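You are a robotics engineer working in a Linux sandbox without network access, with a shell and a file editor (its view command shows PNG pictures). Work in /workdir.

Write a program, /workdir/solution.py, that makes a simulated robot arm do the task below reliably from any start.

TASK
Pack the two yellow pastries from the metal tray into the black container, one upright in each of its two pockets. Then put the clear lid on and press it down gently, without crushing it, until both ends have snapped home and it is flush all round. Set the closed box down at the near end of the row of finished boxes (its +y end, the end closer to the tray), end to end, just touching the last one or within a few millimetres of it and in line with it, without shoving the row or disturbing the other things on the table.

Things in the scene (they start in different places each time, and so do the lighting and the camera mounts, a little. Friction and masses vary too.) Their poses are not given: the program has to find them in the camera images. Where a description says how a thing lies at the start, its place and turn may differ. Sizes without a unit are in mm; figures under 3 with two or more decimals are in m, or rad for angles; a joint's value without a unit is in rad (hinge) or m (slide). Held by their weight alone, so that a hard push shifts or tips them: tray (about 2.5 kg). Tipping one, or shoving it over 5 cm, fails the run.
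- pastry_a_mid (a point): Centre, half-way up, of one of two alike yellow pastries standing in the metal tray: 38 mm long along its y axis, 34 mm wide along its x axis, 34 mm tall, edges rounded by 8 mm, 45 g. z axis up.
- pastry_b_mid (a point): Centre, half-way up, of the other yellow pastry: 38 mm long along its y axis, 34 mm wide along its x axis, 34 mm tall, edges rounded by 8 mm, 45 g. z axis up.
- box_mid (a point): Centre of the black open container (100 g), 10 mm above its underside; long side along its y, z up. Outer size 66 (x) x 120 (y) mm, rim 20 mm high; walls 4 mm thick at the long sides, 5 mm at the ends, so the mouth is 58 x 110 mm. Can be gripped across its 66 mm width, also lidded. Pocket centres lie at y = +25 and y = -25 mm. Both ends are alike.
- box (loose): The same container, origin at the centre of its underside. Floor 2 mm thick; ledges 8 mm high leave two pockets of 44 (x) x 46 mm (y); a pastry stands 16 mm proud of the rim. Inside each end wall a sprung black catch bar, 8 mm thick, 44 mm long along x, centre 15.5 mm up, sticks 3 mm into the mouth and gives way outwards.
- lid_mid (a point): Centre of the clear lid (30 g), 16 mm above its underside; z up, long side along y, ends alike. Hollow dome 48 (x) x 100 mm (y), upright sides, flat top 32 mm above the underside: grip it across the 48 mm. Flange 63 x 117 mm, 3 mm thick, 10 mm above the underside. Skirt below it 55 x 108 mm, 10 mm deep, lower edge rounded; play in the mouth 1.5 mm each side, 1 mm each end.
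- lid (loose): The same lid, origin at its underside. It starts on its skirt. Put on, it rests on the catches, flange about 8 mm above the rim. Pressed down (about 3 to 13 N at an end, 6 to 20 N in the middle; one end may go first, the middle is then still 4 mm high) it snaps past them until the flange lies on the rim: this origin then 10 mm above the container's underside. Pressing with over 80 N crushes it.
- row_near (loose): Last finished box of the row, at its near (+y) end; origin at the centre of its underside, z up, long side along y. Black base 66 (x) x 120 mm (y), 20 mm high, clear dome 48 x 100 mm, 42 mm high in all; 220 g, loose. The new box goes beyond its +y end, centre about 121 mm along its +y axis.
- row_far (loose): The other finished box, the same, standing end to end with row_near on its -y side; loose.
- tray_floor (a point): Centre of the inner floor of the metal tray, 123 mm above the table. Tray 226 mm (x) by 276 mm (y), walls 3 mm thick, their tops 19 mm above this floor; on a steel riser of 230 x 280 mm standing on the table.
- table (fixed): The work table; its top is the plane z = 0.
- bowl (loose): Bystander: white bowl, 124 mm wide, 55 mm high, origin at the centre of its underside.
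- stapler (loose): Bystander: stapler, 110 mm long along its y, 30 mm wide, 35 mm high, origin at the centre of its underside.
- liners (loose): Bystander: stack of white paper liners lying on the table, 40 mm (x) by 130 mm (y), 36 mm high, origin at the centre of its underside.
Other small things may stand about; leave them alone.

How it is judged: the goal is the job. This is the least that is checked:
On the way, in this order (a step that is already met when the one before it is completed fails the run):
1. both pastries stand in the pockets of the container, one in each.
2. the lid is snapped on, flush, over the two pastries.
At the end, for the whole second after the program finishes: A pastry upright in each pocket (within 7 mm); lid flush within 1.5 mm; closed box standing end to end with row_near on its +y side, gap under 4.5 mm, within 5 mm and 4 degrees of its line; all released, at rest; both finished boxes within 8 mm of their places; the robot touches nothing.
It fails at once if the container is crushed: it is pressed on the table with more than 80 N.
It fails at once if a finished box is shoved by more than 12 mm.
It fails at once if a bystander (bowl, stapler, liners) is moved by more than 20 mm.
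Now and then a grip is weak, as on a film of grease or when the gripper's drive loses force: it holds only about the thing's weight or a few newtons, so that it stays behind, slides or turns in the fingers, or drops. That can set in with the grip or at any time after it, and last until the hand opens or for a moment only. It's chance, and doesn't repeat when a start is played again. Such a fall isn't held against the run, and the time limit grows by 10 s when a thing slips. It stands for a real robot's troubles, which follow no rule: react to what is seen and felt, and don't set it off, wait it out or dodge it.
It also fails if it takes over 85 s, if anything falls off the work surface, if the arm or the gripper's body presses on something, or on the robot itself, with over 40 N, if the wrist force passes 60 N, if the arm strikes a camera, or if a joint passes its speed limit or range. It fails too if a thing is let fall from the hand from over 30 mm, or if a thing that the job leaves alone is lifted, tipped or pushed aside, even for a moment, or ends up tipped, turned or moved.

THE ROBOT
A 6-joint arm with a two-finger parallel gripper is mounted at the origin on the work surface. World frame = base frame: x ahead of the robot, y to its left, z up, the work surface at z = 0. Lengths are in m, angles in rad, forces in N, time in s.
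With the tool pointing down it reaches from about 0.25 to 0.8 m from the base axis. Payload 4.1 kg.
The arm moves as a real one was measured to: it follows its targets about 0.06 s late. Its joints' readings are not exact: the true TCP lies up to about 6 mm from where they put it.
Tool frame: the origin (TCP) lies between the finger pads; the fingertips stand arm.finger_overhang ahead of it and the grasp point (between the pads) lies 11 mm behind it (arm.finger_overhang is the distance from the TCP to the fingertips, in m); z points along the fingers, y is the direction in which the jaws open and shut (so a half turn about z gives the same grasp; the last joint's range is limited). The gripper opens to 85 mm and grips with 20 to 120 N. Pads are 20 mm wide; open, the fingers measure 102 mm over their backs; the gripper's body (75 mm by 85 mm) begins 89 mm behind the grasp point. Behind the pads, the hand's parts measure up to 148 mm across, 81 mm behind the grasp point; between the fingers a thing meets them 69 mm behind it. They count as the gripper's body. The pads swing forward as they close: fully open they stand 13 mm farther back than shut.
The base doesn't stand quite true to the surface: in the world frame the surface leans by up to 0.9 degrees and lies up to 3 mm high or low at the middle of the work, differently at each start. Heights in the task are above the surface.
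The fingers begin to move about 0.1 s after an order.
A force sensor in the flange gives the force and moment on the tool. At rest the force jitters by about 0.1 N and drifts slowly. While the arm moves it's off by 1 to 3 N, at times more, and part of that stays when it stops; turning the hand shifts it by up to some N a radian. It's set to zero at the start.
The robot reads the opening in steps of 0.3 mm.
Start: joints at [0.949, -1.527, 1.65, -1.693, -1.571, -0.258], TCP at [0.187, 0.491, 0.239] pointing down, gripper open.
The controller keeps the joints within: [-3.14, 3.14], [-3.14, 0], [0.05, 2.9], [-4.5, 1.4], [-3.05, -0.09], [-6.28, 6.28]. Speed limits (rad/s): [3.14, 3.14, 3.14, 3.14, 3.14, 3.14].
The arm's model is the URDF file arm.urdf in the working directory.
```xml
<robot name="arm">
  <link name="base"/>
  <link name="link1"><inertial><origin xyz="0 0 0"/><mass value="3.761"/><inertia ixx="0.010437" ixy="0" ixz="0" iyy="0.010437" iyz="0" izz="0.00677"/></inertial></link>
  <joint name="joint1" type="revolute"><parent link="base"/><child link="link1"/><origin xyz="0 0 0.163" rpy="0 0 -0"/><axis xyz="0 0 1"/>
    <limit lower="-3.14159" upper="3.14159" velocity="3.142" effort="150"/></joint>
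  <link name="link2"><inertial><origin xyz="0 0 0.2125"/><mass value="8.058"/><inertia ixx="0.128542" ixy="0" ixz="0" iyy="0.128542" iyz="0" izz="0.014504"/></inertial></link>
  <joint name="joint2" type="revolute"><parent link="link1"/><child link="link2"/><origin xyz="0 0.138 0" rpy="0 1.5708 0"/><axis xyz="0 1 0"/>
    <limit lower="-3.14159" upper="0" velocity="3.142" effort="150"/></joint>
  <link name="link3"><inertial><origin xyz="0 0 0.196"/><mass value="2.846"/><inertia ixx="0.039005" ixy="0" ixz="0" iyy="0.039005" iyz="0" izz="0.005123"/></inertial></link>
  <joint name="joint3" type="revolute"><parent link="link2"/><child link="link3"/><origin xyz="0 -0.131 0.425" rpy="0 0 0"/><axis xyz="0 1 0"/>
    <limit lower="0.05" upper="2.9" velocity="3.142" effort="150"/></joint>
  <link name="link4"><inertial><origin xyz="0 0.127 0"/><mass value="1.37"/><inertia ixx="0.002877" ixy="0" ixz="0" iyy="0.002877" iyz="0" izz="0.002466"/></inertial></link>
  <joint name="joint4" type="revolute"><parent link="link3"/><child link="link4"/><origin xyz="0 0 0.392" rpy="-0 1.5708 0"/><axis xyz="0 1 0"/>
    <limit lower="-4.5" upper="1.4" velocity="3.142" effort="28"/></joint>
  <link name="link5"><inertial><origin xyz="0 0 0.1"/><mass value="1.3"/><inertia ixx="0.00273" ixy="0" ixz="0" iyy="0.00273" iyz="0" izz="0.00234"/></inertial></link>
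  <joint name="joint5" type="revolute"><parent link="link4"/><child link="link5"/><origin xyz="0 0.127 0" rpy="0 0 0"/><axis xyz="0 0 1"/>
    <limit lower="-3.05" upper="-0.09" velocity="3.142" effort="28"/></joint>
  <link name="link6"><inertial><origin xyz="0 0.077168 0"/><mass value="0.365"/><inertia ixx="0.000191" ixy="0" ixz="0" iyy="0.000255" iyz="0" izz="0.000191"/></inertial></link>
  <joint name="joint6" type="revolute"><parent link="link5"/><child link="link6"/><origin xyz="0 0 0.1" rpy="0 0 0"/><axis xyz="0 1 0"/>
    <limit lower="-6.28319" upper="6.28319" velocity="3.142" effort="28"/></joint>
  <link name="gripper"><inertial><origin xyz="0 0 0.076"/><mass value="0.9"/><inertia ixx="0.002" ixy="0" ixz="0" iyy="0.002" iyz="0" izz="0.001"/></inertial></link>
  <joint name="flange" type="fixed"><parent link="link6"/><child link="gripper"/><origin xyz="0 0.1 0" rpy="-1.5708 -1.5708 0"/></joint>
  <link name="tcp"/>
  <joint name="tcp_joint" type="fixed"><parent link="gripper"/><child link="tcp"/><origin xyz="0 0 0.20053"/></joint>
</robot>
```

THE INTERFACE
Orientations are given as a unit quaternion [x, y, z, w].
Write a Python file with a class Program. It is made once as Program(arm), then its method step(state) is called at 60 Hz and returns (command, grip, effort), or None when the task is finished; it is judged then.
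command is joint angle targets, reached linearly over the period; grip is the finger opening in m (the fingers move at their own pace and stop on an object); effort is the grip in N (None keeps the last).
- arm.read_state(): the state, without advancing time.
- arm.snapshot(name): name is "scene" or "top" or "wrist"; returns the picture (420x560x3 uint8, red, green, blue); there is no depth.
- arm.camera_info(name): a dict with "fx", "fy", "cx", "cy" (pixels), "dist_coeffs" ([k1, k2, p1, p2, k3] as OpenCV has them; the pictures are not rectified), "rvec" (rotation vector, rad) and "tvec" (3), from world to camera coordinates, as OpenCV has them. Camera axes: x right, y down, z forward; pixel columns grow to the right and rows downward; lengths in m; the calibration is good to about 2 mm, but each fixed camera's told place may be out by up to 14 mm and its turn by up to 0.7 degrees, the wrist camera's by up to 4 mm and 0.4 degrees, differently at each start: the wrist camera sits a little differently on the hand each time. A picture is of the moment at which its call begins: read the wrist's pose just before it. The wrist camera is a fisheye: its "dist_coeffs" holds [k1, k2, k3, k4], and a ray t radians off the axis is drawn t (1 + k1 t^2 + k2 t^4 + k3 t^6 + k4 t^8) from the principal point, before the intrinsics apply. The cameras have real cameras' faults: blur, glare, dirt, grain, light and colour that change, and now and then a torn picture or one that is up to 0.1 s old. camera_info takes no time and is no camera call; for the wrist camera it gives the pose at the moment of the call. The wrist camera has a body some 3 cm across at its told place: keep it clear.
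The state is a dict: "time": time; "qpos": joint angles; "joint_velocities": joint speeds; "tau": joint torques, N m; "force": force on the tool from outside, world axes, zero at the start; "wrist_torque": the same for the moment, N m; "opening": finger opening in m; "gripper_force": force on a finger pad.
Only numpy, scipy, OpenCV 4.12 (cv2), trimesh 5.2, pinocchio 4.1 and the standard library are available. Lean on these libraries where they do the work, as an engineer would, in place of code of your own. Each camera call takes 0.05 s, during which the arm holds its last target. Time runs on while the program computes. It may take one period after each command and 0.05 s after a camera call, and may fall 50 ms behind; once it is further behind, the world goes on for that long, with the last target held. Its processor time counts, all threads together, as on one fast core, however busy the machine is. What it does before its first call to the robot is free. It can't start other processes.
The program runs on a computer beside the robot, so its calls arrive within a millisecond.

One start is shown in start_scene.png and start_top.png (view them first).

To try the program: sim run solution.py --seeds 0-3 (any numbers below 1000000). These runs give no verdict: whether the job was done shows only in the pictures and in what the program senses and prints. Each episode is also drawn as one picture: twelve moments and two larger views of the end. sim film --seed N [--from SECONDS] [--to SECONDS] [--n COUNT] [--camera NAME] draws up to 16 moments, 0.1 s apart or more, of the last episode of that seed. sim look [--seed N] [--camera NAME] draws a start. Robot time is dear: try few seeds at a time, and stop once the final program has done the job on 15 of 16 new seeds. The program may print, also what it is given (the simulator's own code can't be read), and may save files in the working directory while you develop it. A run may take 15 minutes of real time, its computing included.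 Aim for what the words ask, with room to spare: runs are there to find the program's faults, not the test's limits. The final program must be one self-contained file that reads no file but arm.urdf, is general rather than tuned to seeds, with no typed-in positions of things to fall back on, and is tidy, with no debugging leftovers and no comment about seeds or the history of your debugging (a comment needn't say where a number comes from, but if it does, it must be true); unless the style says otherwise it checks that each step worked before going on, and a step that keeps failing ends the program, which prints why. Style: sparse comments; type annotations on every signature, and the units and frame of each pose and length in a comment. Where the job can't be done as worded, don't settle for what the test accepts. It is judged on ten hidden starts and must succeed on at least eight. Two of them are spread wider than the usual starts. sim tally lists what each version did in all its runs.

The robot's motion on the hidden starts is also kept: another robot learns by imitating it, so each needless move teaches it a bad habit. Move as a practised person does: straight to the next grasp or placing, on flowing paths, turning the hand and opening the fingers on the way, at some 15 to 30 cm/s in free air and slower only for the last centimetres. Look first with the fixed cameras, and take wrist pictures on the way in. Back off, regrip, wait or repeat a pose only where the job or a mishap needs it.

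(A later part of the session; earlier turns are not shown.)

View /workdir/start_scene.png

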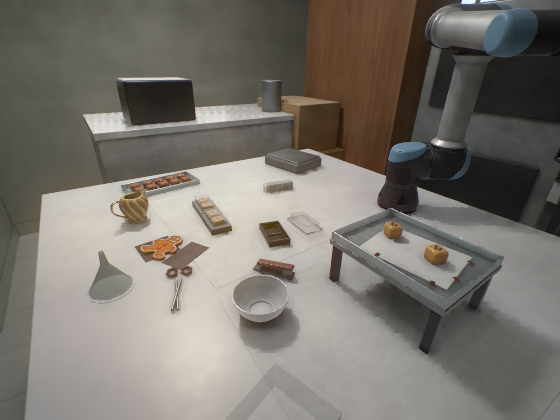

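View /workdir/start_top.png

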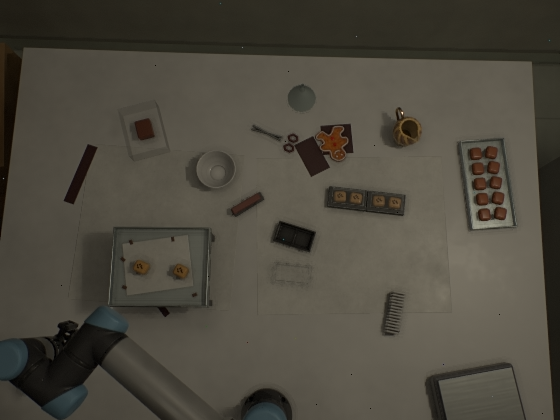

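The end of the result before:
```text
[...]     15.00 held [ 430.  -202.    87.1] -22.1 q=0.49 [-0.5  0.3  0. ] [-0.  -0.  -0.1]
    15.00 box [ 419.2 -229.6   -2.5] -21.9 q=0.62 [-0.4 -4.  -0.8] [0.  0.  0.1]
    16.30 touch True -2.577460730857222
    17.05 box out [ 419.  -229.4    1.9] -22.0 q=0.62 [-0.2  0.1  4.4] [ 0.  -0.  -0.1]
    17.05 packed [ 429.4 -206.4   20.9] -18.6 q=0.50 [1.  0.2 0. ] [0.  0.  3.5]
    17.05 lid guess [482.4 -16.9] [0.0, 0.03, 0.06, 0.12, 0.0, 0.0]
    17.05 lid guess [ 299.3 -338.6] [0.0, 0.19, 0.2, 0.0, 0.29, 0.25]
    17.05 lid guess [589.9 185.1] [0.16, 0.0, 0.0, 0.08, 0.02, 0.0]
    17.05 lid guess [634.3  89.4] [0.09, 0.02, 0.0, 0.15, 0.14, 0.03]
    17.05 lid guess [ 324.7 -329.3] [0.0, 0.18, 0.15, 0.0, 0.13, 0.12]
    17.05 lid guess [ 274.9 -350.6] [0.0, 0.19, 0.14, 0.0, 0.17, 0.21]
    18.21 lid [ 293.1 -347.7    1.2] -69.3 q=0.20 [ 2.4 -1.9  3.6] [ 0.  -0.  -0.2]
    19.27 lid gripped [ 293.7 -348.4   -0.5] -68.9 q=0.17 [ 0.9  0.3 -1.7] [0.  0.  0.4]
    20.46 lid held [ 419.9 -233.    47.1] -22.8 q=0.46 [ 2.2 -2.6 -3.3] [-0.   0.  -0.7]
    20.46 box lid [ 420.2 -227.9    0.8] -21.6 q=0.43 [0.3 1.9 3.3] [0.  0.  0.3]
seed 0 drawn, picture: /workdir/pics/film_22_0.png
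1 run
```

View /workdir/pics/film_22_0.png

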